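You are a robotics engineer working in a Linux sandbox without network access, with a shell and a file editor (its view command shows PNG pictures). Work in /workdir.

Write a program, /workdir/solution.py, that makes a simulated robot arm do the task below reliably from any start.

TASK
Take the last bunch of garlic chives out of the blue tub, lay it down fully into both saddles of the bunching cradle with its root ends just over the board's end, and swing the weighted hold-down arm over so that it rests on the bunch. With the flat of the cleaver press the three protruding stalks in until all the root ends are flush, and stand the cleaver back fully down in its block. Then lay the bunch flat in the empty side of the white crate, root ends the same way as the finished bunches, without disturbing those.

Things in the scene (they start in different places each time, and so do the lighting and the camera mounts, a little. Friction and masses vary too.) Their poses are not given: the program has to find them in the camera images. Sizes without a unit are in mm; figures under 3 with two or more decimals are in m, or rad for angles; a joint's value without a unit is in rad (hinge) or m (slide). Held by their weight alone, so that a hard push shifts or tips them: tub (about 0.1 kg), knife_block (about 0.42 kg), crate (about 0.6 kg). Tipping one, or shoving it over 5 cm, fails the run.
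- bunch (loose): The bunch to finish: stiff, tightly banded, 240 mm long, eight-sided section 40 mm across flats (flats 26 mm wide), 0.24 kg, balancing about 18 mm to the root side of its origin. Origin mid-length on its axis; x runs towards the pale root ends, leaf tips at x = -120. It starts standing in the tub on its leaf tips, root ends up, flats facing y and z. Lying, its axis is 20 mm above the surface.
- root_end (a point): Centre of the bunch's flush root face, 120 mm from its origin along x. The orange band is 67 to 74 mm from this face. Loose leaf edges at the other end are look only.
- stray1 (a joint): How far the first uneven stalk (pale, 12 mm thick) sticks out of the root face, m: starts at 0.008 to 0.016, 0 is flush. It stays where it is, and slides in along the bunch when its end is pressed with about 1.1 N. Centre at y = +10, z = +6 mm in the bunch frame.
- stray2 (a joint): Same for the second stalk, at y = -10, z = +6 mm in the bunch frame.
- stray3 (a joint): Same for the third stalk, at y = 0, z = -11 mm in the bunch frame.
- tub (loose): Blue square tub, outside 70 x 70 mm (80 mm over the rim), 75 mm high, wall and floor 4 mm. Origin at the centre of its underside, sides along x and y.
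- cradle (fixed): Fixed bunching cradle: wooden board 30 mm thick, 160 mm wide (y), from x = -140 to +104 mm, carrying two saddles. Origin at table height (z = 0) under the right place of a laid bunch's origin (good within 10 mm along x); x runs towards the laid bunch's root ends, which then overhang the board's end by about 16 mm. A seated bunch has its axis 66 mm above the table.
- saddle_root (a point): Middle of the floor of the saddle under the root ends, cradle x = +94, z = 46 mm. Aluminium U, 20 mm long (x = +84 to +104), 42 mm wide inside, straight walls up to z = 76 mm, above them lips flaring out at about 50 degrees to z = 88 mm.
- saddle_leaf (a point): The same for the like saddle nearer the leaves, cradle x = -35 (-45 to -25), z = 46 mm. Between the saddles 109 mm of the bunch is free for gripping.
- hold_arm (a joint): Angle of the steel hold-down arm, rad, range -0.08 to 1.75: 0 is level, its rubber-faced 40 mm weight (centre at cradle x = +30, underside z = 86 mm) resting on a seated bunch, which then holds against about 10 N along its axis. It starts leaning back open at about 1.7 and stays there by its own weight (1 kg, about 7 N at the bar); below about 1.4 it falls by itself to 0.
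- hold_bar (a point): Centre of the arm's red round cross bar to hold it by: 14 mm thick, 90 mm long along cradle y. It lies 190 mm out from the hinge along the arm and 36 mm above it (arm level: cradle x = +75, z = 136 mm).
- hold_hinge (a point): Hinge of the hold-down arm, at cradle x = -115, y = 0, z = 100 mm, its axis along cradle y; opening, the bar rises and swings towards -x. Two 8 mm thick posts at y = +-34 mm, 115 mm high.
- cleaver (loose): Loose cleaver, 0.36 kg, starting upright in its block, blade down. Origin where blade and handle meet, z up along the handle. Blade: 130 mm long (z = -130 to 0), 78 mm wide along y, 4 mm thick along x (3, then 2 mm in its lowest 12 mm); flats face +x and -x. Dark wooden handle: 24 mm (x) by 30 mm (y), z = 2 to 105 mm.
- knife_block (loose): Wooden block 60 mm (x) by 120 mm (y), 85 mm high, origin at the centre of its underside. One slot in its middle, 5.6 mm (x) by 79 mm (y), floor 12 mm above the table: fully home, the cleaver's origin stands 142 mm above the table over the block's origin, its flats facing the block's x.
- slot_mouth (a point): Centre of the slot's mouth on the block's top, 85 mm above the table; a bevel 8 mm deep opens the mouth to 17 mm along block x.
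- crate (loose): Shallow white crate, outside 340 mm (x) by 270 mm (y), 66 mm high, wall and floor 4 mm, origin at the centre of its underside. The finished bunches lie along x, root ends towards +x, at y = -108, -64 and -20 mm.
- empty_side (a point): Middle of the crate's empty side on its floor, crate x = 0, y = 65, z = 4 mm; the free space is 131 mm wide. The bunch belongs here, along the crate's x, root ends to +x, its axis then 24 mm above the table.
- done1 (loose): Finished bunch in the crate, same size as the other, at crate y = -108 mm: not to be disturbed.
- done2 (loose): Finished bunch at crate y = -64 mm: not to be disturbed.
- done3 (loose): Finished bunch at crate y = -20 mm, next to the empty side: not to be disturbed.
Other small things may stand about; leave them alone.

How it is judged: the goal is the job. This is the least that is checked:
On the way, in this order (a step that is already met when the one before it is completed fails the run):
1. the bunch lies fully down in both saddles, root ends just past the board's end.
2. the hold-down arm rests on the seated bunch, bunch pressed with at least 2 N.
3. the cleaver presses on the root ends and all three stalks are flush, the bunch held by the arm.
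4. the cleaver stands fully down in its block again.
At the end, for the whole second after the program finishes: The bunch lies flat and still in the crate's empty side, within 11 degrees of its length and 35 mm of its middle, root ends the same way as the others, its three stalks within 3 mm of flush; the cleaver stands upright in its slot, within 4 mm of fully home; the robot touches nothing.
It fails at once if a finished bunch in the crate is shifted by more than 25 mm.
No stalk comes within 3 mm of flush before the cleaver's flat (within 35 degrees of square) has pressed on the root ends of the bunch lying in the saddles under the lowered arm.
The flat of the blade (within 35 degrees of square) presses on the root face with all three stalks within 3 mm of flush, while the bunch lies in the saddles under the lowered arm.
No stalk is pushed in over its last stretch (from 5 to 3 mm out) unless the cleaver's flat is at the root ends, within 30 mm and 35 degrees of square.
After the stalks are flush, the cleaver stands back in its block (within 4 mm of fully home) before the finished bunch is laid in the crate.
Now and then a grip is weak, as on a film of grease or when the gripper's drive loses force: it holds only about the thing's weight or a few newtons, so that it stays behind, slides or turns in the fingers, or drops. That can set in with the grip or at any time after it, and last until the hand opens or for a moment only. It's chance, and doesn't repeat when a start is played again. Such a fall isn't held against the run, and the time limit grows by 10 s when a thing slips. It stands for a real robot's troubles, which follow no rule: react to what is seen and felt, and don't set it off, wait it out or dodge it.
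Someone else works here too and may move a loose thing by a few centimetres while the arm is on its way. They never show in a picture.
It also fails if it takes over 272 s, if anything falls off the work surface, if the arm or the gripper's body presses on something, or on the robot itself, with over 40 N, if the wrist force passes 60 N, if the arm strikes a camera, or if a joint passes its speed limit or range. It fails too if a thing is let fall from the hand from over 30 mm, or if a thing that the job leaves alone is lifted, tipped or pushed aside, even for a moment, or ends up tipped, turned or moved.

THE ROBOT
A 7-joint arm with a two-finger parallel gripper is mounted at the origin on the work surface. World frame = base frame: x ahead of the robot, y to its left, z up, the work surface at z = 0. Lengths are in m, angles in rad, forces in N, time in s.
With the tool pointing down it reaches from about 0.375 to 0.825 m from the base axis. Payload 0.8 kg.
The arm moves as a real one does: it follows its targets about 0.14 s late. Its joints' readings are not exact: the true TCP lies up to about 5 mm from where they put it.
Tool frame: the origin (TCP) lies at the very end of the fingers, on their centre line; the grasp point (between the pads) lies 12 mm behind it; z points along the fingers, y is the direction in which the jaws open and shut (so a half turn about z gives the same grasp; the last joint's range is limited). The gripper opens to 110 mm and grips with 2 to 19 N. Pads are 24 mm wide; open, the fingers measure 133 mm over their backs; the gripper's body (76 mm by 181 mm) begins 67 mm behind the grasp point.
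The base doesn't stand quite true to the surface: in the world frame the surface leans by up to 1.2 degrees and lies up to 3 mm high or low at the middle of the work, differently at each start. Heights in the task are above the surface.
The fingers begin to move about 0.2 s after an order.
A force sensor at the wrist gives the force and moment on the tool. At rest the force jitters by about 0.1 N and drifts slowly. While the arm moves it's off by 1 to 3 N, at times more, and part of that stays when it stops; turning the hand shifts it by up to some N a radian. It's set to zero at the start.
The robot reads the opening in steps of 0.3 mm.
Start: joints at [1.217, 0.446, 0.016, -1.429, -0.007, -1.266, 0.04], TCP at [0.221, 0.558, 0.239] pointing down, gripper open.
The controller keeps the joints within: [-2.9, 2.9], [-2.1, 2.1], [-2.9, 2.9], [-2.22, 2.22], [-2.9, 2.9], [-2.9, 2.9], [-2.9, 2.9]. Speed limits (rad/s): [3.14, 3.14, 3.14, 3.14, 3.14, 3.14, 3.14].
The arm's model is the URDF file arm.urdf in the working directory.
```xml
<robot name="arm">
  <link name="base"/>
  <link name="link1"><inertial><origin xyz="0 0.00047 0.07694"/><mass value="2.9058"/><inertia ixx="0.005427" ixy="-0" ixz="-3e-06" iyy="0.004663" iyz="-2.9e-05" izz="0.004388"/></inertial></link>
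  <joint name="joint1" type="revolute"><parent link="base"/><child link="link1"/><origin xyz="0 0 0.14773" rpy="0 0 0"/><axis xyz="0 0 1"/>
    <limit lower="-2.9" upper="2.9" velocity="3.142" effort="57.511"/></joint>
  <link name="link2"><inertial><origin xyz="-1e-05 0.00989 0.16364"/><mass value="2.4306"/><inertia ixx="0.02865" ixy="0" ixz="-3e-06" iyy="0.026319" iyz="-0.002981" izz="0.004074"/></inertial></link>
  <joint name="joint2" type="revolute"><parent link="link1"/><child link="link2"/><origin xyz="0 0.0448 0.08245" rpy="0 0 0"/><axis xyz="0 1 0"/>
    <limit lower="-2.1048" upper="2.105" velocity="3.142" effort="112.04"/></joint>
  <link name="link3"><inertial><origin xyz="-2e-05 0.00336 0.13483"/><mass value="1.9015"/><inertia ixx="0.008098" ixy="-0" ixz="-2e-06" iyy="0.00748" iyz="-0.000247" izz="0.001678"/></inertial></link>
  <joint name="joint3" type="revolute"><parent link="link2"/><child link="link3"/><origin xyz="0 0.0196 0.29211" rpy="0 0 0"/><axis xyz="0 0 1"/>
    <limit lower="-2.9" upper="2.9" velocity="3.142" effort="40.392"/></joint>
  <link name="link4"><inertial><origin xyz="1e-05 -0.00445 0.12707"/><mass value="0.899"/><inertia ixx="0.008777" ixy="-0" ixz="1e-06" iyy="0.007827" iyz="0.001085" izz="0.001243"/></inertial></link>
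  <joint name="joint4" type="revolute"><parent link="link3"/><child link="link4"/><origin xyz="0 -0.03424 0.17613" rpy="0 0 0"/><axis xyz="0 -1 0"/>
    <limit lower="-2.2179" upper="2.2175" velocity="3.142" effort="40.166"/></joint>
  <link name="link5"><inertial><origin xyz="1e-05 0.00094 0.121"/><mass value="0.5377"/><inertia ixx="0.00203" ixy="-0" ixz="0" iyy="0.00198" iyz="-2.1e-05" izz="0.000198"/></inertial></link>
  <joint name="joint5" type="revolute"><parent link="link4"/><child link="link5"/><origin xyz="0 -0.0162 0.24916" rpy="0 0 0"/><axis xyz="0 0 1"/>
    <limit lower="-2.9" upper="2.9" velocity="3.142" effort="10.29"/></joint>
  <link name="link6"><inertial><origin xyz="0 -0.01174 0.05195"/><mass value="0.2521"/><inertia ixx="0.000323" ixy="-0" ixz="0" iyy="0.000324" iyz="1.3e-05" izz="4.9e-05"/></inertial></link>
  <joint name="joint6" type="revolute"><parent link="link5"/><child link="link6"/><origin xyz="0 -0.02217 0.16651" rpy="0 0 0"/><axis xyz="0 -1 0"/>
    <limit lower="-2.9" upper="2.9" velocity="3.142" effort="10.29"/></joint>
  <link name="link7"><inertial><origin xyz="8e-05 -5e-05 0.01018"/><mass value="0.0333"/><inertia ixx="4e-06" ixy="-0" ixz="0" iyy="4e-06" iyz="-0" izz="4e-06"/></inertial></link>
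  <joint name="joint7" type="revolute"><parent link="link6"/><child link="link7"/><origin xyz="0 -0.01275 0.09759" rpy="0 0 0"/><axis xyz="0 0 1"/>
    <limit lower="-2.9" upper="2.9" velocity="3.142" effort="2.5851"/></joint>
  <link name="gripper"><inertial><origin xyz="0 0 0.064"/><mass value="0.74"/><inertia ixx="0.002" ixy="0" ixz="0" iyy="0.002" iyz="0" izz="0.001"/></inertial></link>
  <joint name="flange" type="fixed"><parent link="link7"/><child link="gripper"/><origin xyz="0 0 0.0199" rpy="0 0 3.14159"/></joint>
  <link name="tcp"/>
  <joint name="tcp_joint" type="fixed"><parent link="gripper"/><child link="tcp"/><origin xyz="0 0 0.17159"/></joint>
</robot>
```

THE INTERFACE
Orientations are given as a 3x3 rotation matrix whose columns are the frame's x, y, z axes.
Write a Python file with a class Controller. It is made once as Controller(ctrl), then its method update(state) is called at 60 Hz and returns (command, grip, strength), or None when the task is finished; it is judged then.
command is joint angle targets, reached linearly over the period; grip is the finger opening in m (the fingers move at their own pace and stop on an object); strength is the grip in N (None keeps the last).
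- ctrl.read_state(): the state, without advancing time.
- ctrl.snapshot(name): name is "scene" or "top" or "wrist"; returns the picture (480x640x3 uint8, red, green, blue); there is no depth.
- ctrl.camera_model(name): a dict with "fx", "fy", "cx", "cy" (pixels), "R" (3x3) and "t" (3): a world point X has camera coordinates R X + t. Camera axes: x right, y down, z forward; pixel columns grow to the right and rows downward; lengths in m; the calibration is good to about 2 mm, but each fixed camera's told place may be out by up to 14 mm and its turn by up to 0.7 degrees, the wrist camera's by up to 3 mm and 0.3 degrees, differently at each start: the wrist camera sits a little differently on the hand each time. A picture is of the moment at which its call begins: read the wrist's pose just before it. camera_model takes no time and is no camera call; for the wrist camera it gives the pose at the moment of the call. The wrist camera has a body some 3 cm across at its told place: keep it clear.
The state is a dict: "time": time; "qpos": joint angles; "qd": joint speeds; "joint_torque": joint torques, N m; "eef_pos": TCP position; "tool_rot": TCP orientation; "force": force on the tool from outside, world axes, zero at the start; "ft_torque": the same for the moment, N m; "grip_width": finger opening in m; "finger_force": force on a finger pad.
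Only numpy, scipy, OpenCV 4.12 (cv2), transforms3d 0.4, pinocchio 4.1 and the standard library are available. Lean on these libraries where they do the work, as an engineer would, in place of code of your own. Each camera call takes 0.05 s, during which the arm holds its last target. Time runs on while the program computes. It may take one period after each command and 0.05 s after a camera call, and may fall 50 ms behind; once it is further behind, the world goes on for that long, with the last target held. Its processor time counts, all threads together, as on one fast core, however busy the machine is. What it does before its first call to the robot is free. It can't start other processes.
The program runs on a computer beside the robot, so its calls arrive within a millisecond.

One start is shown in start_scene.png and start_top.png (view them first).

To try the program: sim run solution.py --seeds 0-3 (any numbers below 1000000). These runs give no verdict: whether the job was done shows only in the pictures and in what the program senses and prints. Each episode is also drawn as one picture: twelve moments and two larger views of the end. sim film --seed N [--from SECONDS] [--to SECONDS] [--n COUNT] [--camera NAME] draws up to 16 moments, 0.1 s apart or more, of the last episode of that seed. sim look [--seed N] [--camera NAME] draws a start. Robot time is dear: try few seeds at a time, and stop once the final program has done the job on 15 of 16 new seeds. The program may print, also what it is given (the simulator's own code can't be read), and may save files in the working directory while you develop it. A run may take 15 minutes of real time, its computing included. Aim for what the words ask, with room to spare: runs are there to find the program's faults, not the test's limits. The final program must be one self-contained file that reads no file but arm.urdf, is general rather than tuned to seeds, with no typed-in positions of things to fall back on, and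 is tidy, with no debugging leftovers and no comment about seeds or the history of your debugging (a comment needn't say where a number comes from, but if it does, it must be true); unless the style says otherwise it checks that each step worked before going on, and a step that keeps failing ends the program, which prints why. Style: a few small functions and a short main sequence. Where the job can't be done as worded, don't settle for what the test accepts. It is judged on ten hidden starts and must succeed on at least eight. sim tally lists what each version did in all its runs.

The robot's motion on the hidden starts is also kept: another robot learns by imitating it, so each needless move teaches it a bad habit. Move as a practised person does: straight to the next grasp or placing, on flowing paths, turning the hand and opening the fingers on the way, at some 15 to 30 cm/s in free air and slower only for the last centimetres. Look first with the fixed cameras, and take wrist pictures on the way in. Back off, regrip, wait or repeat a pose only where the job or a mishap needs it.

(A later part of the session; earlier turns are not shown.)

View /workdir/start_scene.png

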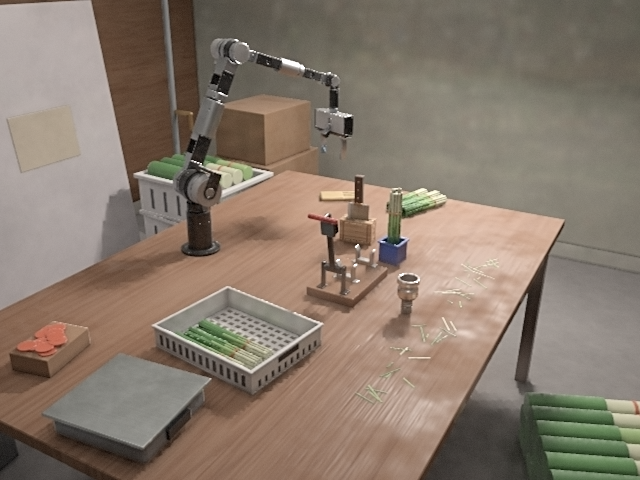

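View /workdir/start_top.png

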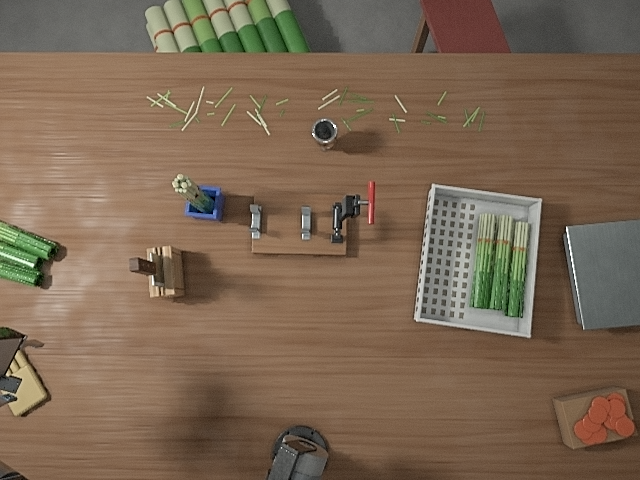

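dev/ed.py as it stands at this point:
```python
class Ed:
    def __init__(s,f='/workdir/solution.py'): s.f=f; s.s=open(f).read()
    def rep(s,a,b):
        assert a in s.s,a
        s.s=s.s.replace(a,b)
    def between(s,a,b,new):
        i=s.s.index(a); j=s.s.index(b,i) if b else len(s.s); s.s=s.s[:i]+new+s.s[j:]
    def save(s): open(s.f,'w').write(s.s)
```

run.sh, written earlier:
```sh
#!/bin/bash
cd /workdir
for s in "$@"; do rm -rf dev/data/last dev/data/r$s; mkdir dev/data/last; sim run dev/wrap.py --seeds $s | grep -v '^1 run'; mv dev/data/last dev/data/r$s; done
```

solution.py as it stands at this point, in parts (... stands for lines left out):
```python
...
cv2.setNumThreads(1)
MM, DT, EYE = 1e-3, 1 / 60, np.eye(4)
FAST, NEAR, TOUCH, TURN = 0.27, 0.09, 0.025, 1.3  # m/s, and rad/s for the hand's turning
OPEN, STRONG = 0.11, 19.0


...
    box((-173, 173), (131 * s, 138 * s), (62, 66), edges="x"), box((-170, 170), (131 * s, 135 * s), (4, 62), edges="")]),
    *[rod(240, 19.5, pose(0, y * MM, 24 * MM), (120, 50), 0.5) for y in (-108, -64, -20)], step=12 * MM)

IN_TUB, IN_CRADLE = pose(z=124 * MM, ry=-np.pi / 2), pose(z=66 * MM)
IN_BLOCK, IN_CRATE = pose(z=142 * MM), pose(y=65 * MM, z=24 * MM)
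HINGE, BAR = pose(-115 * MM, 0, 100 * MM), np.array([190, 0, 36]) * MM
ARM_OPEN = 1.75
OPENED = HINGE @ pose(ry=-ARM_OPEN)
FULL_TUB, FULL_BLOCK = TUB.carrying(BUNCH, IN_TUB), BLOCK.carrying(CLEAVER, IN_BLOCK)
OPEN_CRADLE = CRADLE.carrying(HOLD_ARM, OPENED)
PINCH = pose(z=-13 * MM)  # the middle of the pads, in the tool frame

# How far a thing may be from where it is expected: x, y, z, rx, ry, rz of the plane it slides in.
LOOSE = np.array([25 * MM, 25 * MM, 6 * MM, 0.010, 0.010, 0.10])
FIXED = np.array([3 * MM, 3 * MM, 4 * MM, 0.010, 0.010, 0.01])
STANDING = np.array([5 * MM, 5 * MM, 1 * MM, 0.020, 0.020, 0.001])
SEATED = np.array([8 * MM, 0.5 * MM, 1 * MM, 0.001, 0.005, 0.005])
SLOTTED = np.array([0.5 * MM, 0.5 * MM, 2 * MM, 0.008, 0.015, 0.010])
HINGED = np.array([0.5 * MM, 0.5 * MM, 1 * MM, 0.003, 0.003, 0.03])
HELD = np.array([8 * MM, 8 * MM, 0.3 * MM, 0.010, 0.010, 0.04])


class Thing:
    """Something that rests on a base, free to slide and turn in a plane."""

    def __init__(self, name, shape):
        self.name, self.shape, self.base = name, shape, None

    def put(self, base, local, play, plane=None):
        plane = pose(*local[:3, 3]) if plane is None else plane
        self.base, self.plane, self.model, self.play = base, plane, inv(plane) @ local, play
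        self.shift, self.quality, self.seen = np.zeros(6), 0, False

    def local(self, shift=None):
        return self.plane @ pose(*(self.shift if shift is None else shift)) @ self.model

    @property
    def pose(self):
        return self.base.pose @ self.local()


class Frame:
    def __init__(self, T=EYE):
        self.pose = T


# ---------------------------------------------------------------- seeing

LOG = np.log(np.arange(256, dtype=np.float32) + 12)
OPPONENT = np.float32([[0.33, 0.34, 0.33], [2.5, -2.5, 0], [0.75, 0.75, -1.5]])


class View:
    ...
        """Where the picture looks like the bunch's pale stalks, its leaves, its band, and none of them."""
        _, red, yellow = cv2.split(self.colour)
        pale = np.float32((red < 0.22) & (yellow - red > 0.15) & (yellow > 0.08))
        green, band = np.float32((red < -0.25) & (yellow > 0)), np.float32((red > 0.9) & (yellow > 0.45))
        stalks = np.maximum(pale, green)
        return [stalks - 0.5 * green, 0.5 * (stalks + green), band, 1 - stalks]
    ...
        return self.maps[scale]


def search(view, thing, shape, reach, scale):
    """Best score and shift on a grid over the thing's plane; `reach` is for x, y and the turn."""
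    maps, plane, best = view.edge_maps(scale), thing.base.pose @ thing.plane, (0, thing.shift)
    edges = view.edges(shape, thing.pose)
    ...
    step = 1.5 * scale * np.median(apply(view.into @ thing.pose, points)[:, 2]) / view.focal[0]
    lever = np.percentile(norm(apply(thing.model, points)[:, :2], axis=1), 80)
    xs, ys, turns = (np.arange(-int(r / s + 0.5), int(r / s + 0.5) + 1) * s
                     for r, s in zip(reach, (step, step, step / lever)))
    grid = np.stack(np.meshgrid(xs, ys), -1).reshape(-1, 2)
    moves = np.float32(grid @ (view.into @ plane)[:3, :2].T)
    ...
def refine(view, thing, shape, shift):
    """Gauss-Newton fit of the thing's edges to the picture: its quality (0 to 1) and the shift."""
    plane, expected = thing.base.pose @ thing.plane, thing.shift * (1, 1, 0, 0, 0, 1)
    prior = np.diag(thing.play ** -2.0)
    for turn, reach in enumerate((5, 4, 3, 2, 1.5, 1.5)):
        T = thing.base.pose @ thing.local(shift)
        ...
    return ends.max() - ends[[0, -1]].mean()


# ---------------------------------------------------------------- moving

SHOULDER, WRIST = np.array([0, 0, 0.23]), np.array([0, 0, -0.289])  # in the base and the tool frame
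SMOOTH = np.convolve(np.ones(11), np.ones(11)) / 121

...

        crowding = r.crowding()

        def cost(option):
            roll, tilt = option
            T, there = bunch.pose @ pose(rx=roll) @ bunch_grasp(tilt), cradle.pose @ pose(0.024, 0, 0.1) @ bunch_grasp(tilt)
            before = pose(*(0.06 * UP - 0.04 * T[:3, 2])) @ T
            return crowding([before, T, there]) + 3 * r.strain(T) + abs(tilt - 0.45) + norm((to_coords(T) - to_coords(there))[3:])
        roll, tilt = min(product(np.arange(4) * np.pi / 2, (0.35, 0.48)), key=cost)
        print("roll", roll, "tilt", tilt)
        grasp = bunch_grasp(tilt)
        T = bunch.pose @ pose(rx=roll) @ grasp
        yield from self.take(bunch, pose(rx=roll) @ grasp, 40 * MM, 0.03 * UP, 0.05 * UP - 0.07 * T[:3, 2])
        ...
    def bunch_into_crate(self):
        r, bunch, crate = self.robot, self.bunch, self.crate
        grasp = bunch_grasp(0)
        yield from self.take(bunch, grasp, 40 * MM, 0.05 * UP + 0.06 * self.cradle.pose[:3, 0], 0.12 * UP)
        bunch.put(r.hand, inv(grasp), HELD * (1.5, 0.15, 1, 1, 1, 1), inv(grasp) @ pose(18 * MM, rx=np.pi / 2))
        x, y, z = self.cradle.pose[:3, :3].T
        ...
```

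```bash
cd /workdir; cp solution.py dev/v1.py; python3 - <<'E'
import sys; sys.path.insert(0,'dev')
from ed import Ed
e=Ed()
e.between("IN_TUB, IN_CRADLE","# ---------------------------------------------------------------- seeing",'''IN_TUB, IN_CRADLE = pose(z=124 * MM, ry=-np.pi / 2), pose(z=66 * MM)
IN_BLOCK, IN_CRATE = pose(z=142 * MM), pose(y=65 * MM, z=24 * MM)
HINGE, BAR, ARM_OPEN = pose(-115 * MM, 0, 100 * MM), np.array([190, 0, 36]) * MM, 1.75
PINCH = pose(z=-13 * MM)  # the middle of the pads, in the tool frame


def play(*rows):
    """How far a thing may be off in the plane it slides in (x, y, z in mm; rx, ry, rz): as a rule, and at worst."""
    return np.array(rows) * (MM, MM, MM, 1, 1, 1)


LOOSE = play((20, 20, 4, 0.007, 0.007, 0.1), (54, 54, 0, 0, 0, 0.25))
FIXED = play((3, 3, 4, 0.01, 0.01, 0.01), (6, 6, 0, 0, 0, 0))
HINGED = play((0.5, 0.5, 1, 0.003, 0.003, 0.03), (0, 0, 0, 0, 0, 0.06))
SLOTTED = play((0.5, 0.5, 3, 0.008, 0.015, 0.01), (0, 0, 0, 0, 0, 0))
FALLEN = play((10, 10, 15, 0.2, 0.15, 0.1), (24, 24, 0, 0, 0, 0.27))
HELD = play((4, 6, 0.3, 0.01, 0.01, 0.04), (8, 30, 0, 0, 0, 0.25))
BUNCH_STANDING = play((3, 3, 1, 0.005, 0.005, 0.001), (6, 6, 3, 0.15, 0.15, 0.001))
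BUNCH_SEATED = play((10, 0.5, 1, 0.001, 0.005, 0.005), (25, 0.5, 1, 0.001, 0.005, 0.005))
BUNCH_LYING = play((10, 10, 2, 0.001, 0.005, 0.1), (22, 22, 30, 0.001, 0.25, 0.2))
BUNCH_HELD = play((10, 0.7, 0.3, 0.005, 0.005, 0.004), (25, 4, 0.3, 0.005, 0.005, 0.25))


class Frame:
    def __init__(self, T=EYE):
        self.pose = T


class Thing:
    """Something that rests on a base (a Frame or a Thing), free to slide and turn in a plane."""

    def __init__(self, name, shape):
        self.name, self.shape, self.base, self.lost = name, shape, None, False

    def put(self, base, local, play, plane=None):
        plane = pose(*local[:3, 3]) if plane is None else plane
        self.base, self.plane, self.model, self.play = base, plane, inv(plane) @ local, play
        self.shift, self.quality, self.seen = np.zeros(6), 0, False

    def local(self, shift=None):
        return self.plane @ pose(*(self.shift if shift is None else shift)) @ self.model

    @property
    def pose(self):
        return self.base.pose @ self.local()


''')
e.rep("prior = np.diag(thing.play ** -2.0)","prior = np.diag(thing.play[0] ** -2.0)")
e.rep('''def search(view, thing, shape, reach, scale):
    """Best score and shift on a grid over the thing's plane; `reach` is for x, y and the turn."""''','''def search(view, thing, shape, scale):
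    """Best edge score, and its shift, on a grid over the thing's play in its plane."""''')
e.rep("zip(reach, (step","zip(thing.play[1, [0, 1, 5]], (step")
e.rep("(red < -0.25) & (yellow > 0))","(red < -0.25) & (yellow > -0.15))")
e.between("def find(","# ---------------------------------------------------------------- moving",'''def find(view, thing, base, planes, attitudes, play, scale=1):
    """Fits of a thing tried in each attitude on each plane, best first: (quality, pose on the base)."""
    trials = []
    for plane, attitude in product(planes, attitudes):
        thing.put(base, plane @ attitude, play, plane)
        fit = fit_bunch(view, thing, play[1]) if thing.shape is BUNCH else search(view, thing, thing.shape, scale)
        trials.append((*fit, plane, attitude))
    fits = []
    for quality, shift, thing.plane, thing.model in sorted(trials, key=lambda trial: -trial[0])[:6]:
        if thing.shape is not BUNCH:
            quality, shift = refine(view, thing, thing.shape, shift)
        fits.append((quality, thing.local(shift)))
    return sorted(fits, key=lambda fit: -fit[0])


def planes_at(spots, turn, step):
    return [pose(*spot[:2], rz=yaw) for spot in spots for yaw in np.arange(0, turn - 0.01, step)]


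def handle_spots(view, height, size):
    """Places of dark, reddish patches some `size` pixels wide."""
    light, red, yellow = cv2.split(view.colour)
    brown = np.clip(np.median(light[::8, ::8]) - light, 0, 1) * (1 + np.clip(4 * (red - yellow), -0.5, 1))
    return blobs(view, cv2.blur(brown, (size, size)) - cv2.blur(brown, (4 * size, 4 * size)) - 0.15, height)


def survey(view):
    """Poses of the tub, cradle, block and crate from the top picture."""
    def locate(name, shape, spots, mark, reach, turn):
        wide = play((20, 20, 0.5, 0.001, 0.001, 0.1), (reach, reach, 0, 0, 0, np.pi / 12))
        fits = find(view, Thing(name, shape), Frame(), planes_at(spots, turn, np.pi / 6), [pose(-mark[0], -mark[1])], wide)
        if not fits or fits[0][0] < 0.3:
            raise Mishap(f"the {name} is not in the top picture")
        return fits[0][1]

    _, red, yellow = cv2.split(view.colour)
    opened = HINGE @ pose(ry=-ARM_OPEN)
    bar = apply(opened, BAR)
    tub = locate("tub", TUB.carrying(BUNCH, IN_TUB), blobs(view, -0.25 - yellow, 0.05)[:1], (0, 0), 25, np.pi / 2)
    cradle = locate("cradle", CRADLE.carrying(HOLD_ARM, opened),
                    blobs(view, red - 1.6 * abs(yellow) - 0.2, bar[2])[:2], bar, 8, 2 * np.pi)
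    crate = locate("crate", CRATE, blobs(view, -0.3 - red, 0.04)[:1], (-0.035, -0.064), 15, 2 * np.pi)
    spots = [p for p in handle_spots(view, 0.19, 7)
             if all(norm(p[:2] - T[:2, 3]) > gap for T, gap in ((tub, 0.08), (cradle, 0.17), (crate, 0.24)))]
    block = locate("knife block", BLOCK.carrying(CLEAVER, IN_BLOCK), spots[:3], (0, 0), 35, np.pi)
    return tub, cradle, block @ pose(rz=np.pi * (block[:3, 0] @ cradle[:3, 0] < 0)), crate


def track(view, thing, things, hand):
    """Fit one thing, with whatever it carries, to a picture. Yields to spread the work.

    A fit near the last pose is kept unless one from a wide search is clearly better.
    """
    shape, view.blockers = thing.shape, hand
    for other in things:
        if other.base is thing and not other.lost:
            shape = shape.carrying(other.shape, other.local())
        elif other is not thing and not other.lost:
            view.blockers = view.blockers.carrying(other.shape, other.pose)
    if thing.shape is BUNCH:
        near, good = fit_bunch(view, thing, thing.play[0]), 0.6
        yield
        wide = fit_bunch(view, thing, thing.play[1]) if near[0] < 0.92 else near
    else:
        if len(view.edges(shape, thing.pose)[0]) < 70:
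            return
        near, good = refine(view, thing, shape, thing.shift), 0.3
        yield
        guess, wide = search(view, thing, shape, 3)[1], near
        if norm(apply(thing.local(guess) - thing.local(near[1]), shape.points[::20]), axis=1).max() > 4 * MM:
            yield
            wide = refine(view, thing, shape, guess)
    thing.quality, shift = wide if wide[0] > max(near[0], good) + 0.05 else near
    if thing.quality > good:
        thing.shift, thing.seen = shift, True


''')
e.between("SHOULDER, WRIST",None,'''SHOULDER, WRIST = np.array([0, 0, 0.23]), np.array([0, 0, -0.289])  # in the base and in the tool frame
SMOOTH = np.convolve(np.ones(11), np.ones(11)) / 121


class Robot:
    """Follows hand poses through a smoothing filter, feels forces and watches things on the way."""

    def __init__(self, ctrl, things):
        self.model = pin.buildModelFromUrdf("arm.urdf")
        self.data, self.tcp = self.model.createData(), self.model.getFrameId("tcp")
        self.ctrl, self.things, self.state = ctrl, things, ctrl.read_state()
        self.q, self.trail = np.array(self.state["qpos"]), deque(maxlen=len(SMOOTH))
        self.pace, self.ahead = 1, 0  # slowing for fast joints; periods to run ahead around a picture
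        self.wrenches, self.zero = deque([np.zeros(6)], 12), np.zeros(6)
        self.opening, self.strength = OPEN, STRONG
        self.held, self.width, self.taken_at = None, 0, None
        self.hand, self.mount = Frame(self.pose), EYE  # the hand at the last picture; its camera's error
        self.halt()
        self.watch()

    @property
    def pose(self):
        return pin.SE3(np.array(self.state["tool_rot"]), np.array(self.state["eef_pos"])).homogeneous

    @property
    def wrench(self):
        return np.mean(list(self.wrenches)[-3:], axis=0) - self.zero

    def pushed(self, direction):
        return self.wrench[:3] @ direction

    def tare(self):
        self.zero = np.mean(self.wrenches, axis=0)

    def solve(self, T, q):
        """Joint angles for a hand pose, near q, with the elbow drawn upright and the joints off their limits."""
        limit = self.model.upperPositionLimit - 0.04
        for _ in range(3):
            J = pin.computeFrameJacobian(self.model, self.data, q, self.tcp, pin.LOCAL_WORLD_ALIGNED)
            pin.framesForwardKinematics(self.model, self.data, q)
            now = self.data.oMf[self.tcp]
            error = np.r_[T[:3, 3] - now.translation, pin.log3(T[:3, :3] @ now.rotation.T)]
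            drift = -0.01 * q * (np.arange(7) == 2) - 0.015 * (q - np.clip(q, 0.7 - limit, limit - 0.7))
            step = drift + J.T @ np.linalg.solve(J @ J.T + 1e-4 * np.eye(6), error - J @ drift)
            q = np.clip(q + step / max(1, abs(step).max() / 0.3), -limit, limit)
        return q

    def strain(self, T):
        """How near the joints come to their limits at a hand pose."""
        q = self.q
        for c in np.linspace(self.target, to_coords(T), 10):
            q = self.solve(from_coords(c), q)
        return (np.maximum(0, 1 - (self.model.upperPositionLimit - abs(q)) / 0.5) ** 2).sum()

    def crowding(self, opening):
        """A function that tells how badly the hand, with what it holds, comes near things at some poses."""
        shape = BODY.carrying(fingers(opening), EYE)
        if self.held:
            shape = shape.carrying(self.held.shape, self.held.local())
        points = np.vstack([apply(t.pose, t.shape.points[::3]) for t in self.things if t is not self.held and not t.lost])

        def at(T):
            local = (points - T[:3, 3]) @ T[:3, :3]
            near = local[(abs(local + (0, 0, 0.08)) < (0.2, 0.14, 0.29)).all(1)]
            return max(0, 0.05 / (shape.distance(near).min(initial=1) + 0.01) - 1)
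        return lambda poses: sum(map(at, poses))

    def tick(self):
        self.trail.append(self.target)
        step = self.solve(from_coords(SMOOTH @ self.trail + np.r_[self.give, 0, 0, 0]), self.q) - self.q
        self.q = self.q + step / max(1, abs(step).max() / (2.3 * DT))
        self.pace += 0.2 * (np.clip(2.4 - abs(step).max() / DT, 0.3, 1) - self.pace)
        if self.ahead:
            self.ahead -= 1
        else:
            yield self.q, self.opening, self.strength
            self.wrenches.append(np.r_[self.state["force"], self.state["ft_torque"]])
        next(self.watcher, None)
        if self.held:
            self.check_grip()

    def grip_is_poor(self):
        slid = norm(self.held.shift[:2]) if self.held.base is self.hand else 0
        return self.state["finger_force"] < 0.85 * self.strength or slid > 12 * MM

    def check_grip(self):
        """Raise if the thing is gone, or if the grip is poor while the thing can still be put back."""
        thing = self.held
        if self.state["grip_width"] < self.width - 8 * MM:
            self.held, thing.lost = None, True
            raise Mishap(f"the {thing.name} slipped out of the fingers")
        if self.taken_at is not None:
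            away = self.pose[:3, 3] - self.taken_at[:3, 3]
            if norm(away[:2]) > 27 * MM or away[2] > 62 * MM:
                self.taken_at = None
            elif self.grip_is_poor():
                raise Mishap(f"the grip on the {thing.name} is weak")

    def wait(self, seconds, until=lambda: False):
        for _ in range(round(seconds / DT)):
            if not until():
                yield from self.tick()

    def halt(self):
        """Stop where the hand is."""
        self.target, self.give = to_coords(self.pose), np.zeros(3)
        self.trail.extend([self.target] * len(SMOOTH))

    def follow(self, points, speed, until=lambda: False, soft=lambda: (), ease=None, linger=0):
        """Run along the spline of points(), which may change on the way; True if stopped by until().

        The hand gives way to forces along the unit vectors soft(), and slows to `ease` at both ends.
        """
        s, moving = 0, norm((self.trail[-1] - self.trail[-3])[:3]) / (2 * DT)
        while s < 1 or linger > 0:
            path, limit = spline(points()), speed
            if ease:
                limit = min(speed, *(max(ease, moving), ease) + 3.5 * norm(path([0, 1])[:, :3] - self.target[:3], axis=1))
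            rate, linger = path(s, 1), linger - DT * (s == 1)
            s = min(1, s + self.pace * DT / max(norm(rate[:3]) / limit, norm(rate[3:]) / TURN, 0.1))
            self.target = path(s)
            for axis in soft():
                push = np.clip(self.pushed(axis), -12, 12)
                self.give = self.give + axis * (push - np.clip(push, -1.2, 1.2)) * 2 * MM * DT
            yield from self.tick()
            if until():
                self.halt()
                return True
            if norm(np.mean(list(self.wrenches)[-2:], axis=0)[:3]) > 28:
                raise Mishap("the hand met something hard")
        return False

    def go(self, *goals, speed=NEAR, **options):
        """Move by way of some hand poses."""
        points = [self.target, *map(to_coords, goals)]
        return (yield from self.follow(lambda: points, speed, **options))

    def move(self, *offsets, **options):
        """Move by way of some offsets from the present target."""
        return (yield from self.go(*[pose(*d) @ from_coords(self.target) for d in offsets], **options))

    def fly(self, goal, leave, arrive, opening=None):
        """One flowing arc to goal(), setting off along `leave`, coming in from `arrive`, clear of things."""
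        give, self.give = np.r_[self.give, 0, 0, 0], np.zeros(3)
        self.target, self.trail = self.target + give, deque([c + give for c in self.trail], len(SMOOTH))
        start, backwards = self.target, -goal()[:3, 2]
        size = min(1, norm(goal()[:3, 3] - start[:3]) / 0.12)
        crowding = self.crowding(self.width if self.held else opening or self.opening)

        def points(up, inward, back):
            end = to_coords(goal())
            after, before = start + np.r_[size * leave, 0, 0, 0], end + np.r_[size * arrive + back * backwards, 0, 0, 0]
            middle = (after + before) / 2
            middle[:3] += np.r_[-inward * unit(middle[:2]), up] + back * backwards / 2
            return [start, after, middle, before, end]

        def cost(detour):
            path = spline(points(*detour))(np.linspace(0.08, 0.92, 14))
            poses, length = [from_coords(c) for c in path], norm(np.diff(path[:, :3], axis=0), axis=1).sum()
            cramped = sum(max(0, 0.5 - norm(apply(T, WRIST) - SHOULDER)) for T in poses)
            return crowding(poses) + 6 * length + 10 * cramped

        def set_fingers():
            if opening and (opening > self.opening or size < 1 or norm(self.pose[:3, 3] - start[:3]) > 0.07):
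                self.opening = opening

        ups, detour = (0, 0.05, 0.11, 0.18), (0, 0, 0)
        if size == 1:
            _, inward, _ = min(product(ups, (0, 0.08, 0.16), (0,)), key=cost)
            detour = min(product(ups, (inward,), (0, 0.04, 0.08)), key=cost)
        yield from self.follow(lambda: points(*detour), FAST, until=set_fingers, ease=0.06)

    def close(self, thing, width):
        self.opening = 0
        yield from self.wait(0.3)
        yield from self.wait(1.5, lambda: self.state["finger_force"] > 0.9 * self.strength)
        self.width = self.state["grip_width"]
        if not width - 4 * MM < self.width < width + 9 * MM:
            thing.lost = True
            raise Mishap(f"the fingers closed to {self.width / MM:.0f} mm on the {thing.name}")
        self.held, self.taken_at = thing, self.pose

    def release(self, opening):
        self.held, self.opening, self.strength = None, opening, STRONG
        yield from self.wait(1, lambda: self.state["grip_width"] > min(opening - MM, self.width + 4 * MM))

    def view(self):
        self.hand.pose, camera = self.pose, self.ctrl.camera_model("wrist")
        view = View(self.ctrl.snapshot("wrist"), camera, self.hand.pose @ self.mount @ inv(self.hand.pose))
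        view.blockers = Shape().carrying(fingers(self.state["grip_width"]), self.hand.pose)
        return view

    def calibrate(self):
        """Find how the wrist camera sits from where it sees the open pads."""
        pads, view = Thing("pads", PADS), self.view()
        pads.put(self.hand, EYE, play((4, 4, 4, 1e-4, 1e-4, 1e-4), (6, 5, 0, 0, 0, 0)))
        view.blockers = None
        pads.shift = search(view, pads, PADS, 2)[1]
        for _ in range(2):
            pads.shift = refine(view, pads, PADS, pads.shift)[1]
        self.mount = pads.local()

    def in_sight(self, thing):
        camera = self.ctrl.camera_model("wrist")
        q = apply(thing.pose, thing.shape.points[::5]) @ np.transpose(camera["R"]) + camera["t"]
        return (abs(q[:, :2]) < q[:, 2:] * (0.77, 0.55)).all(1).mean() > 0.35

    def fitting(self, things):
        view = self.view()
        hand = view.blockers
        for thing in things:
            yield from track(view, thing, self.things, hand)
            yield

    def watching(self, things):
        """The target is held during a picture, so it runs ahead just before and catches up just after."""
        yield from range(12)
        while things:
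            due = self.state["time"] + 0.1
            if any(map(self.in_sight, things)):
                due, self.ahead = due + 0.3, 2
                yield from range(3)
                self.ahead = 1
                yield from self.fitting(things)
            while self.state["time"] < due:
                yield

    def watch(self, *things):
        """Keep fitting these things to wrist pictures while moving."""
        for thing in things:
            thing.seen = False
        self.watcher = self.watching(things)

    def look(self, *things):
        """Fit these things to one picture now; True if the last of them was seen."""
        self.watch(*things)
        self.watch()
        for _ in self.fitting(things):
            yield from self.tick()
        return things[-1].seen


# ---------------------------------------------------------------- the job

def bunch_grasp(x, tilt=0.0, turn=0.0):
    """The hand in the bunch's frame: across it at x, leaning towards the root ends."""
    return pose(x, ry=tilt) @ pose(rx=np.pi, rz=turn) @ inv(PINCH)


def inward(T):
    """The y axis of T, or its opposite, whichever points towards the robot."""
    return -T[:3, 1] * np.sign(T[:3, 1] @ T[:3, 3])


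def level(T):
    """The place and heading of T, flat on its base."""
    return pose(*T[:2, 3], rz=np.arctan2(T[1, 0], T[0, 0]))


class Controller:
    def __init__(self, ctrl):
        self.things = [Thing("tub", TUB), Thing("cradle", CRADLE), Thing("knife block", BLOCK), Thing("crate", CRATE),
                       Thing("bunch", BUNCH), Thing("cleaver", CLEAVER), Thing("hold-down arm", HOLD_ARM)]
        self.tub, self.cradle, self.block, self.crate, self.bunch, self.cleaver, self.arm = self.things
        self.table = Frame()  # from where the top camera puts things to where the hand finds them
        self.ctrl, self.robot, self.job = ctrl, Robot(ctrl, self.things), self.main()

    def update(self, state):
        self.robot.state = state
        return next(self.job, None)

    def main(self):
        try:
            self.find_things()
            yield from self.attempt(self.lay_in_cradle)
            yield from self.attempt(self.swing_arm, 0)
            yield from self.attempt(self.press_stalks)
            yield from self.attempt(self.stand_cleaver)
            yield from self.attempt(self.swing_arm, ARM_OPEN)
            yield from self.attempt(self.lay_in_crate)
            print("Done.")
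        except Mishap as why:
            print("Giving up:", why)

    def attempt(self, step, *arguments):
        for failures in range(6):
            try:
                if failures:
                    yield from self.recover()
                return (yield from step(*arguments))
            except Mishap as why:
                print(f"{step.__name__}: {why}")
        raise Mishap(f"{step.__name__} keeps failing")

    def top_view(self):
        return View(self.ctrl.snapshot("top"), self.ctrl.camera_model("top"), inv(self.table.pose))

    def find_things(self):
        self.robot.calibrate()
        tub, self.surveyed, block, crate = survey(self.top_view())
        self.tub.put(Frame(), tub, LOOSE * (1, 1, 2, 1, 1, 1))
        self.cradle.put(Frame(), self.surveyed, LOOSE * (1, 1, 1.5, 1.5, 1.5, 0.3))
        self.block.put(self.table, block, LOOSE)
        self.crate.put(self.table, crate, LOOSE)
        self.bunch.put(self.tub, IN_TUB, BUNCH_STANDING)
        self.set_cleaver_home()
        self.set_arm(ARM_OPEN)

    def set_cleaver_home(self):
        self.cleaver.put(self.block, IN_BLOCK, SLOTTED, pose(z=50 * MM))

    def set_arm(self, angle):
        self.arm_angle = angle
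        self.arm.put(self.cradle, HINGE @ pose(ry=-angle), HINGED, HINGE @ pose(rx=np.pi / 2))

    def hand_for(self, thing, base, local):
        """The hand pose that brings the held thing to `local` on the base."""
        return base.pose @ local @ inv(thing.local())

    def held_in(self, base):
        """The pose of the held thing on a base."""
        return inv(base.pose) @ self.robot.pose @ self.robot.held.local()

    def take(self, thing, grasp, width, leave, arrive):
        """Fly to a grasp (a hand pose in the thing's frame) while watching the thing, and close on it."""
        r = self.robot
        watched = [t for t in (thing.base, thing) if isinstance(t, Thing)]
        r.watch(*watched)
        yield from r.fly(lambda: thing.pose @ grasp, leave, arrive, width + (0.05 if thing.base is not self.table else 0.03))
        if not any(t.seen for t in watched) and not (yield from r.look(*watched)):
            thing.lost = True
            raise Mishap(f"the {thing.name} is not where it was")
        r.watch()
        r.tare()
        yield from r.close(thing, width)
        self.holder = thing.base, thing.local(), thing.play, thing.plane
        if thing is self.bunch:
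            thing.put(r.hand, inv(grasp), BUNCH_HELD, PINCH @ pose(*-grasp[:3, :3].T @ (0, 0, 0), rx=np.pi / 2) @ pose(rz=np.arctan2(grasp[0, 2], grasp[0, 0])))
        else:
            thing.put(r.hand, inv(grasp), HELD, PINCH @ pose(rx=np.pi / 2))
        r.watch(thing)

    # -- the bunch

    def take_from_tub(self):
        """Grasp the standing bunch from the side, so that the hand is nearly upright once it lies."""
        r, bunch = self.robot, self.bunch
        crowding = r.crowding(0.09)

        def cost(option):
            T = bunch.pose @ pose(rx=option[0]) @ bunch_grasp(18 * MM, option[1])
            there = self.cradle.pose @ pose(0.024, 0, 0.1) @ bunch_grasp(18 * MM, option[1])
            return (crowding([pose(*0.06 * UP - 0.04 * T[:3, 2]) @ T, T, there]) + 3 * r.strain(T)
                    + norm((to_coords(T) - to_coords(there))[3:]))

        roll, tilt = min(product(np.arange(4) * np.pi / 2, (0.48, 0.35)), key=cost)
        grasp = pose(rx=roll) @ bunch_grasp(18 * MM, tilt)
        yield from self.take(bunch, grasp, 40 * MM, 0.03 * UP, 0.05 * UP - 0.07 * (bunch.pose @ grasp)[:3, 2])
        if self.cradle.play is not FIXED and norm(self.tub.shift[:2]) < 35 * MM:
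            self.table.pose, self.cradle.shift[:3] = pose(*self.tub.shift[:3]), self.tub.shift[:3]
        yield from r.move(0.06 * UP, speed=0.15)

    def take_lying_bunch(self):
        r, bunch = self.robot, self.bunch
        crowding = r.crowding(0.07)
        grasps = {bunch_grasp(x * MM, tilt, turn).tobytes(): abs(x - 18) / 30 + abs(tilt) + turn / 5
                  for x, tilt, turn in product((18, 0, 38), (0,), (0, np.pi))}
        grasp = min((np.frombuffer(g).reshape(4, 4) for g in grasps),
                    key=lambda g: grasps[g.tobytes()] + crowding([bunch.pose @ g]) + 3 * r.strain(bunch.pose @ g))
        yield from self.take(bunch, grasp, 40 * MM, 0.05 * UP + 0.06 * self.cradle.pose[:3, 0], 0.12 * UP)

    def take_bunch(self):
        """Have the bunch in hand, clear of whatever held it, and square enough in the fingers to be laid."""
        r, bunch, (x, y, z) = self.robot, self.bunch, self.cradle.pose[:3, :3].T
        if r.held is bunch:
            yield from self.set_bunch_aside()
        base, out = bunch.base, max(0, 23 * MM - bunch.local()[0, 3]) * x
        if base is self.tub:
            yield from self.take_from_tub()
        else:
            yield from self.take_lying_bunch()
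            if base is self.cradle:  # its leaf tips lie under the hinge
                yield from r.move(out + MM * z, out + 3 * MM * z, out + 0.04 * z, soft=lambda: [y])
            else:
                yield from r.move(0.04 * UP)
        if r.width > 42 * MM:
            raise Mishap("the bunch is held by its corners")

    def set_bunch_aside(self):
        """Lay the held bunch on the table between the cradle and the robot, to take it afresh."""
        r, bunch, cradle = self.robot, self.bunch, self.cradle
        side, crowding = inward(cradle.pose) @ cradle.pose[:3, 1], r.crowding(r.width)
        at = lambda x, z: self.hand_for(bunch, cradle, pose(x, side * 0.15, z, rx=0.35 * (r.width > 44 * MM)))
        x = min((0, -0.05, 0.05), key=lambda x: crowding([at(x, 0.02)]))
        r.watch(bunch)
        yield from r.fly(lambda: at(x, 0.06), 0.05 * UP, 0.1 * UP)
        r.tare()
        yield from r.go(at(x, 0.01), speed=0.04, until=lambda: r.pushed(UP) > 9, linger=0.4)
        lying = level(self.held_in(self.table))
        yield from r.release(0.08)
        bunch.put(self.table, lying @ pose(z=20 * MM), BUNCH_LYING, lying)
        yield from r.move(0.05 * UP, speed=0.15)

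    def lower_into_saddles(self):
        """Come in from the robot's side, where the bunch does not hide the saddles, and lower it clear of the hinge."""
        r, bunch, cradle = self.robot, self.bunch, self.cradle
        at = lambda z: self.hand_for(bunch, cradle, pose(24 * MM, 0, z * MM) @ IN_CRADLE)
        r.watch(bunch, cradle)
        yield from r.fly(lambda: at(56), 0.06 * UP, 0.08 * UP + 0.14 * inward(cradle.pose))
        yield from r.go(at(40), speed=0.05)
        if not cradle.seen:
            raise Mishap("the cradle was not seen")
        if not -12 * MM < apply(inv(bunch.local()), PINCH[:3, 3])[0] < 46 * MM:
            raise Mishap("the bunch slid too far in the fingers")
        cradle.play, self.table.pose = FIXED, cradle.pose @ inv(self.surveyed)
        r.watch()
        r.tare()
        _, y, z = cradle.pose[:3, :3].T
        height = lambda: self.held_in(cradle)[2, 3] - 66 * MM
        down = lambda: r.pushed(z) > (4 if height() < 7 * MM else 16)
        if not (yield from r.go(at(7), speed=0.06, until=down, soft=lambda: [y])):
            yield from r.go(at(-8), speed=TOUCH, until=down, soft=lambda: [y], linger=0.4)
        if height() > 10 * MM:
            raise Mishap("the bunch does not go down into the saddles")

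    def lay_in_cradle(self):
        r, bunch, cradle = self.robot, self.bunch, self.cradle
        if bunch.base is cradle:
            yield from self.take_lying_bunch()
        else:
            yield from self.take_bunch()
            yield from self.lower_into_saddles()
        x, y, z = cradle.pose[:3, :3].T
        r.taken_at = None
        yield from r.move((2 * MM - self.held_in(cradle)[0, 3]) * x, speed=0.05, soft=lambda: [y, z], linger=0.15)
        yield from r.release(OPEN)
        bunch.put(cradle, IN_CRADLE, BUNCH_SEATED)
        bunch.lost = not (yield from r.look(bunch)) or bunch.quality < 0.8
        if bunch.lost or abs(bunch.local()[0, 3]) > 7 * MM:
            raise Mishap("the bunch does not lie in its place")

    def lies_in_crate(self):
        T = inv(self.crate.pose @ IN_CRATE) @ self.bunch.pose
        return norm(T[:2, 3]) < 22 * MM and abs(T[2, 3]) < 12 * MM and T[0, 0] > np.cos(0.11)

    def lay_in_crate(self):
        r, bunch, crate, cradle = self.robot, self.bunch, self.crate, self.cradle
        if not r.held and self.lies_in_crate():
            return
        yield from self.take_bunch()
        at = lambda z: self.hand_for(bunch, crate, pose(z=z * MM) @ IN_CRATE)
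        r.watch(bunch, crate)
        yield from r.fly(lambda: at(26), 0.06 * UP + 0.015 * cradle.pose[:3, 0] + 0.05 * inward(cradle.pose), 0.14 * UP)
        yield from r.go(at(12), speed=0.04)
        if not crate.seen:
            raise Mishap("the crate was not seen")
        r.watch()
        r.tare()
        height = lambda: self.held_in(crate)[2, 3] - 24 * MM
        yield from r.go(at(-12), speed=TOUCH, until=lambda: r.pushed(UP) > (4 if height() < 7 * MM else 12), linger=0.4)
        if height() > 15 * MM:
            raise Mishap("the bunch does not go down to the crate's floor")
        lying = level(self.held_in(crate))
        yield from r.release(0.07)
        bunch.put(crate, lying @ pose(z=24 * MM), BUNCH_LYING, lying)
        yield from r.move(0.1 * UP, speed=0.2, linger=0.3)
        bunch.lost = not (yield from r.look(crate, bunch))
        if bunch.lost or not self.lies_in_crate():
            raise Mishap("the bunch does not lie right in the crate")

    # -- the hold-down arm

    def swing_arm(self, goal):
        """Pinch the cross bar by its ends, so that it can turn between the pads, and lead it round the hinge."""
        r, arm, cradle = self.robot, self.arm, self.cradle
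        if self.arm_angle == goal:
            return
        at = lambda local: cradle.pose @ pose(*apply(local, BAR), rx=np.pi) @ inv(PINCH)
        r.watch(cradle, arm)
        yield from r.fly(lambda: at(arm.local()), 0.07 * UP, 0.08 * UP, OPEN)
        r.watch()
        yield from r.wait(0.1)
        r.tare()
        yield from r.close(arm, 90 * MM)
        hinge, end = cradle.pose @ HINGE, np.clip(goal, -0.005, ARM_OPEN - 0.015)
        arc = [at(HINGE @ pose(ry=-a)) for a in np.linspace(self.arm_angle, end, 14)[1:]]
        yield from r.go(*arc, speed=0.2, ease=0.03, linger=0.2,
                        soft=lambda: [hinge[:3, 1], unit((r.pose @ PINCH - hinge)[:3, 3])])
        yield from r.release(OPEN)
        self.set_arm(goal)
        arm.lost = not (yield from r.look(cradle, arm)) or abs(arm.shift[5]) > 0.04
        if arm.lost:
            raise Mishap("the hold-down arm did not come to rest")

    # -- the cleaver

    def take_from_block(self):
        """Grasp the handle low by its flat sides, where it resists the pressing best, and draw the blade out."""
        r, cleaver = self.robot, self.cleaver
        grasp = max((pose(z=46 * MM, rx=np.pi, rz=a) @ inv(PINCH) for a in (-np.pi / 2, np.pi / 2)),
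                    key=lambda g: (cleaver.pose @ g)[:2, 0] @ cleaver.pose[:2, 3])
        yield from self.take(cleaver, grasp, 24 * MM, 0.07 * UP, 0.13 * UP)
        x, y, z = self.block.pose[:3, :3].T
        yield from r.move(0.075 * z, speed=0.13, soft=lambda: [x, y])

    def take_fallen_cleaver(self):
        """Pinch the handle lightly and raise it over the blade's edge, so that the cleaver swings upright."""
        r, cleaver = self.robot, self.cleaver
        lean = np.arctan2(cleaver.pose[2, 0], cleaver.pose[2, 2])
        crowding, pivot = r.crowding(0.06), pose(z=50 * MM)
        grasps = [pivot @ pose(ry=lean) @ pose(z=3 * MM, rx=np.pi, rz=a) @ inv(PINCH) for a in (0, np.pi)]
        grasp = min(grasps, key=lambda g: crowding([cleaver.pose @ g]) + 3 * r.strain(cleaver.pose @ g))
        r.strength = 7
        yield from self.take(cleaver, grasp, 30 * MM, 0.03 * UP, 0.1 * UP)
        r.watch()
        r.taken_at, edge = None, r.pose @ cleaver.local() @ pose(z=-130 * MM)
        handle = [(edge @ pose(ry=a) @ pose(z=180 * MM))[:3, 3] for a in np.linspace(0, lean, 7)]
        yield from r.move(*[p - handle[0] for p in handle[1:]], speed=0.12, linger=0.3)
        r.strength = STRONG
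        cleaver.put(r.hand, inv(pivot @ pose(ry=-lean) @ inv(pivot) @ grasp), HELD * (1, 1, 1, 2, 2, 2), PINCH @ pose(rx=np.pi / 2))
        yield from r.move(0.04 * UP, linger=0.3)
        yield from r.look(cleaver)

    def press_stalks(self):
        r, cleaver, cradle = self.robot, self.cleaver, self.cradle
        if cleaver.base is not self.block:
            yield from self.stand_cleaver()
        yield from self.take_from_block()
        root = self.bunch.local()[0, 3] + 122 * MM  # where the blade's middle is when its flat is on the root face
        at = lambda gap: self.hand_for(cleaver, cradle, pose(root + gap * MM, 0, 142 * MM))
        r.watch(cleaver, cradle)
        yield from r.fly(lambda: at(26), 0.04 * UP, 0.12 * UP)
        yield from r.go(at(20), speed=TOUCH)
        if r.grip_is_poor():
            raise Mishap("the grip on the cleaver is too poor to press with")
        r.watch()
        r.tare()
        x = cradle.pose[:3, 0]
        firm = yield from r.go(at(-9), speed=0.016, until=lambda: r.pushed(x) > 6, linger=0.4)
        short = self.held_in(cradle)[0, 3] - root
        yield from r.move(0.012 * x, speed=0.06)
        if firm:
            self.bunch.shift[0] += short
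        if not firm or short > 3 * MM:
            raise Mishap("the blade did not come up against the root face")

    def stand_cleaver(self):
        """The slot is only 1 mm wider than the blade: put one corner in, feel for the slot's end, then right it."""
        r, cleaver, block = self.robot, self.cleaver, self.block
        if cleaver.base is block:
            return
        if r.held is not cleaver:
            yield from self.take_fallen_cleaver()
        flip = min((pose(rz=a) for a in (0, np.pi)), key=lambda f: norm(to_coords(self.hand_for(cleaver, block, f @ IN_BLOCK))[3:] - r.target[3:]) + 9 * r.strain(self.hand_for(cleaver, block, f @ IN_BLOCK)))
        side = np.sign(block.pose[:3, 1] @ block.pose[:3, 3])
        corner = pose(0, -side * 39 * MM, 130 * MM) @ flip
        at = lambda lean, y, z: self.hand_for(cleaver, block, pose(0, side * y * MM, z * MM, rx=-side * lean) @ corner)
        r.watch(cleaver, block)
        yield from r.fly(lambda: at(0.16, 33, 108), 0.12 * UP, 0.04 * UP)
        yield from r.go(at(0.16, 33, 94), speed=0.05)
        if not block.seen:
            raise Mishap("the knife block was not seen")
        r.watch()
        r.tare()
        x, y, z = block.pose[:3, :3].T
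        blocked = lambda: r.pushed(z) > 6
        stopped = yield from r.go(at(0.16, 33, 78.5), speed=0.04, until=blocked, soft=lambda: [x])
        if not stopped:
            yield from r.go(at(0.16, 45, 78.5), speed=0.02, until=lambda: abs(r.wrench[3:] @ x) > 0.3 or blocked(), linger=0.2)
            end = side * (self.held_in(block) @ inv(corner))[1, 3] / MM + 1
            print("end", end)
            stopped = yield from r.go(at(0.08, end + 0.3, 78), at(0, end + 1, 76), at(0, end + 1, 66), speed=0.06, until=blocked, soft=lambda: [x])
        if not stopped:
            stopped = yield from r.go(at(0, end + 0.5, 20), until=blocked, soft=lambda: [x, y])
        if not stopped:
            yield from r.go(at(0, end + 0.5, 0), speed=TOUCH, until=blocked, soft=lambda: [x, y], linger=0.4)
        print("home", self.held_in(block)[:3, 3] / MM)
        if self.held_in(block)[2, 3] > 149 * MM:
            raise Mishap("the blade does not go down into the slot")
        yield from r.release(OPEN)
        self.set_cleaver_home()
        cleaver.lost = not (yield from r.look(block, cleaver)) or cleaver.shift[2] > 4 * MM
        if cleaver.lost:
            raise Mishap("the cleaver does not stand in its block")
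        yield from r.move(0.04 * UP, speed=0.2)

    # -- mishaps

    def recover(self):
        """Put back what is barely taken, back off with what is still held, and look for what is lost."""
        r = self.robot
        r.halt()
        r.watch()
        thing, taken_at, r.taken_at = r.held, r.taken_at, None
        if thing and (taken_at is not None or thing is self.arm):
            if taken_at is not None:
                yield from r.move((taken_at - r.pose)[2, 3] * UP, until=lambda: r.pushed(UP) > 8, linger=0.2)
            yield from r.release(min(OPEN, r.width + 0.03))
            if thing is not self.arm:
                thing.put(*self.holder)
            thing.lost = not (yield from r.look(thing))
        elif thing:
            yield from r.move(0.04 * UP, linger=0.2)
        else:
            yield from r.release(max(r.opening, min(OPEN, r.width + 0.04)))
        for thing in self.things:
            if thing.lost:
                yield from self.find_again(thing)

    def homes(self, thing):
        """Try the thing in each of its usual places."""
        if thing is self.arm:
            yield from (self.set_arm(angle) for angle in (0, ARM_OPEN))
        elif thing is self.cleaver:
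            yield self.set_cleaver_home()
        else:
            yield thing.put(self.tub, IN_TUB, BUNCH_STANDING)
            yield thing.put(self.cradle, IN_CRADLE, BUNCH_SEATED)

    def find_again(self, thing):
        """Rise, look down, and find a lost thing in one of its usual places or lying about."""
        r = self.robot
        over = r.target * (1, 1, 0, 0, 0, 1) + (0, 0, 0.36, 0, 0, 0)
        if thing is self.arm:
            over = to_coords(self.cradle.pose @ pose(-0.09, 0, 0.36, rx=np.pi))
        over[:2] = unit(over[:2]) * np.clip(norm(over[:2]), 0.48, 0.66)
        yield from r.fly(lambda: from_coords(over), 0.08 * UP - 0.04 * r.pose[:3, 2], 0 * UP, OPEN)
        yield from r.wait(0.5)
        yield from r.look(self.tub, self.block, self.crate)
        view = r.view()
        hand, best = view.blockers, (0, None)
        for index, _ in enumerate(self.homes(thing)):
            list(track(view, thing, self.things, hand))
            print("home", index, thing.quality, thing.shift)
            if thing.seen and thing.quality > (0.74 if thing is self.bunch else 0.4):
                thing.lost = False
                return
        if thing is not self.arm:
            view.blockers = hand
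            thing.lost = not (self.find_fallen(thing, view, 3) or self.find_fallen(thing, self.top_view(), 1))
        if thing.lost:
            r.target = r.target + (0, 0, 0, 0, 0, 0.7)
            raise Mishap(f"the {thing.name} is nowhere to be seen")

    def find_fallen(self, thing, view, scale):
        if thing is self.bunch:
            spots, attitudes = blobs(view, view.bunch_maps()[1] - 0.7, 0.04)[:3], [pose(0.035, 0, 0.02)]
            good, loose = 0.7, BUNCH_LYING
        else:
            spots, good, loose = handle_spots(view, 0.03, 7 * scale)[:4], 0.38, FALLEN
            attitudes = [pose(z=0.002 + 0.18 * np.sin(a), ry=np.pi / 2 - a) @ pose(z=-0.05) for a in (0.09, 0.35, 0.7)]
        planes = planes_at([apply(inv(self.table.pose), p) for p in spots], 2 * np.pi, np.pi / 6)
        for quality, local in find(view, thing, self.table, planes, attitudes, loose, scale):
            in_crate = inv(self.crate.local()) @ local
            print("fallen", quality, local[:3, 3])
            if quality > good and (abs(in_crate[:3, 3] - (0, -0.064, 0.02)) > (0.1, 0.066, 0.025)).any():
                axis = local[:3, 0 if thing is self.bunch else 2]
                plane = pose(*local[:2, 3], 0.02, rz=np.arctan2(axis[1], axis[0]))
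                if thing is self.bunch:
                    thing.put(self.table, plane, loose, plane)
                    thing.shift[2:5] = local[2, 3] - 0.02, 0, -np.arcsin(axis[2])
                else:
                    thing.put(self.table, local, loose, plane)
                return True
        return False
''')
e.rep("OPEN, STRONG = 0.11, 19.0","OPEN, STRONG, UP = 0.11, 19.0, np.array([0, 0, 1.0])")
e.rep("import os\n","")
e.rep("PINCH @ pose(*-grasp[:3, :3].T @ (0, 0, 0), rx=np.pi / 2) @ pose(rz=np.arctan2(grasp[0, 2], grasp[0, 0])))","PINCH @ pose(rx=np.pi / 2) @ pose(rz=np.arctan2(grasp[0, 2], grasp[0, 0])))")
e.between("        grasps = {bunch_grasp","        yield from self.take(bunch, grasp, 40 * MM, 0.05",'''
        def cost(option):
            T = bunch.pose @ bunch_grasp(option[0], 0, option[1])
            return crowding([T]) + 3 * r.strain(T) + abs(option[0] - 18 * MM) * 30 + option[1] / 5

        x, turn = min(product((18 * MM, 0, 38 * MM), (0, np.pi)), key=cost)
        grasp = bunch_grasp(x, 0, turn)
''')
e.save()
E
dev/run.sh 1 2 3
```

```text
seed 1: stopped at 6.99 s: the arm or the gripper's body pressed on something with over 40 N (6.99 s, 0.83 s of it while the program computed)
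  peaks (forces smoothed over 0.04 s; joint_speed as a share of its limit): {'wrist_N': 44.74, 'joint_speed': 0.55}
  printed:
    [7.0] lay_in_cradle: the hand met something hard
    [7.0] lay_in_cradle: the hand met something hard
seed 1 drawn, picture: /workdir/pics/film_31_1.png
seed 2: stopped at 7.09 s: the arm or the gripper's body pressed on something with over 40 N (7.09 s, 0.8 s of it while the program computed)
  peaks (forces smoothed over 0.04 s; joint_speed as a share of its limit): {'wrist_N': 44.8, 'joint_speed': 0.54}
  printed:
    [7.1] lay_in_cradle: the hand met something hard
    [7.1] lay_in_cradle: the hand met something hard
seed 2 drawn, picture: /workdir/pics/film_32_2.png
seed 3: stopped at 7.12 s: the arm or the gripper's body pressed on something with over 40 N (gripper body/arm wrist3 on cradle_c3) (7.12 s, 0.83 s of it while the program computed)
  peaks (forces smoothed over 0.04 s; joint_speed as a share of its limit): {'wrist_N': 40.77, 'joint_speed': 0.56}
  printed:
    [7.1] lay_in_cradle: the hand met something hard
    [7.1] lay_in_cradle: the hand met something hard
seed 3 drawn, picture: /workdir/pics/film_33_3.png
```

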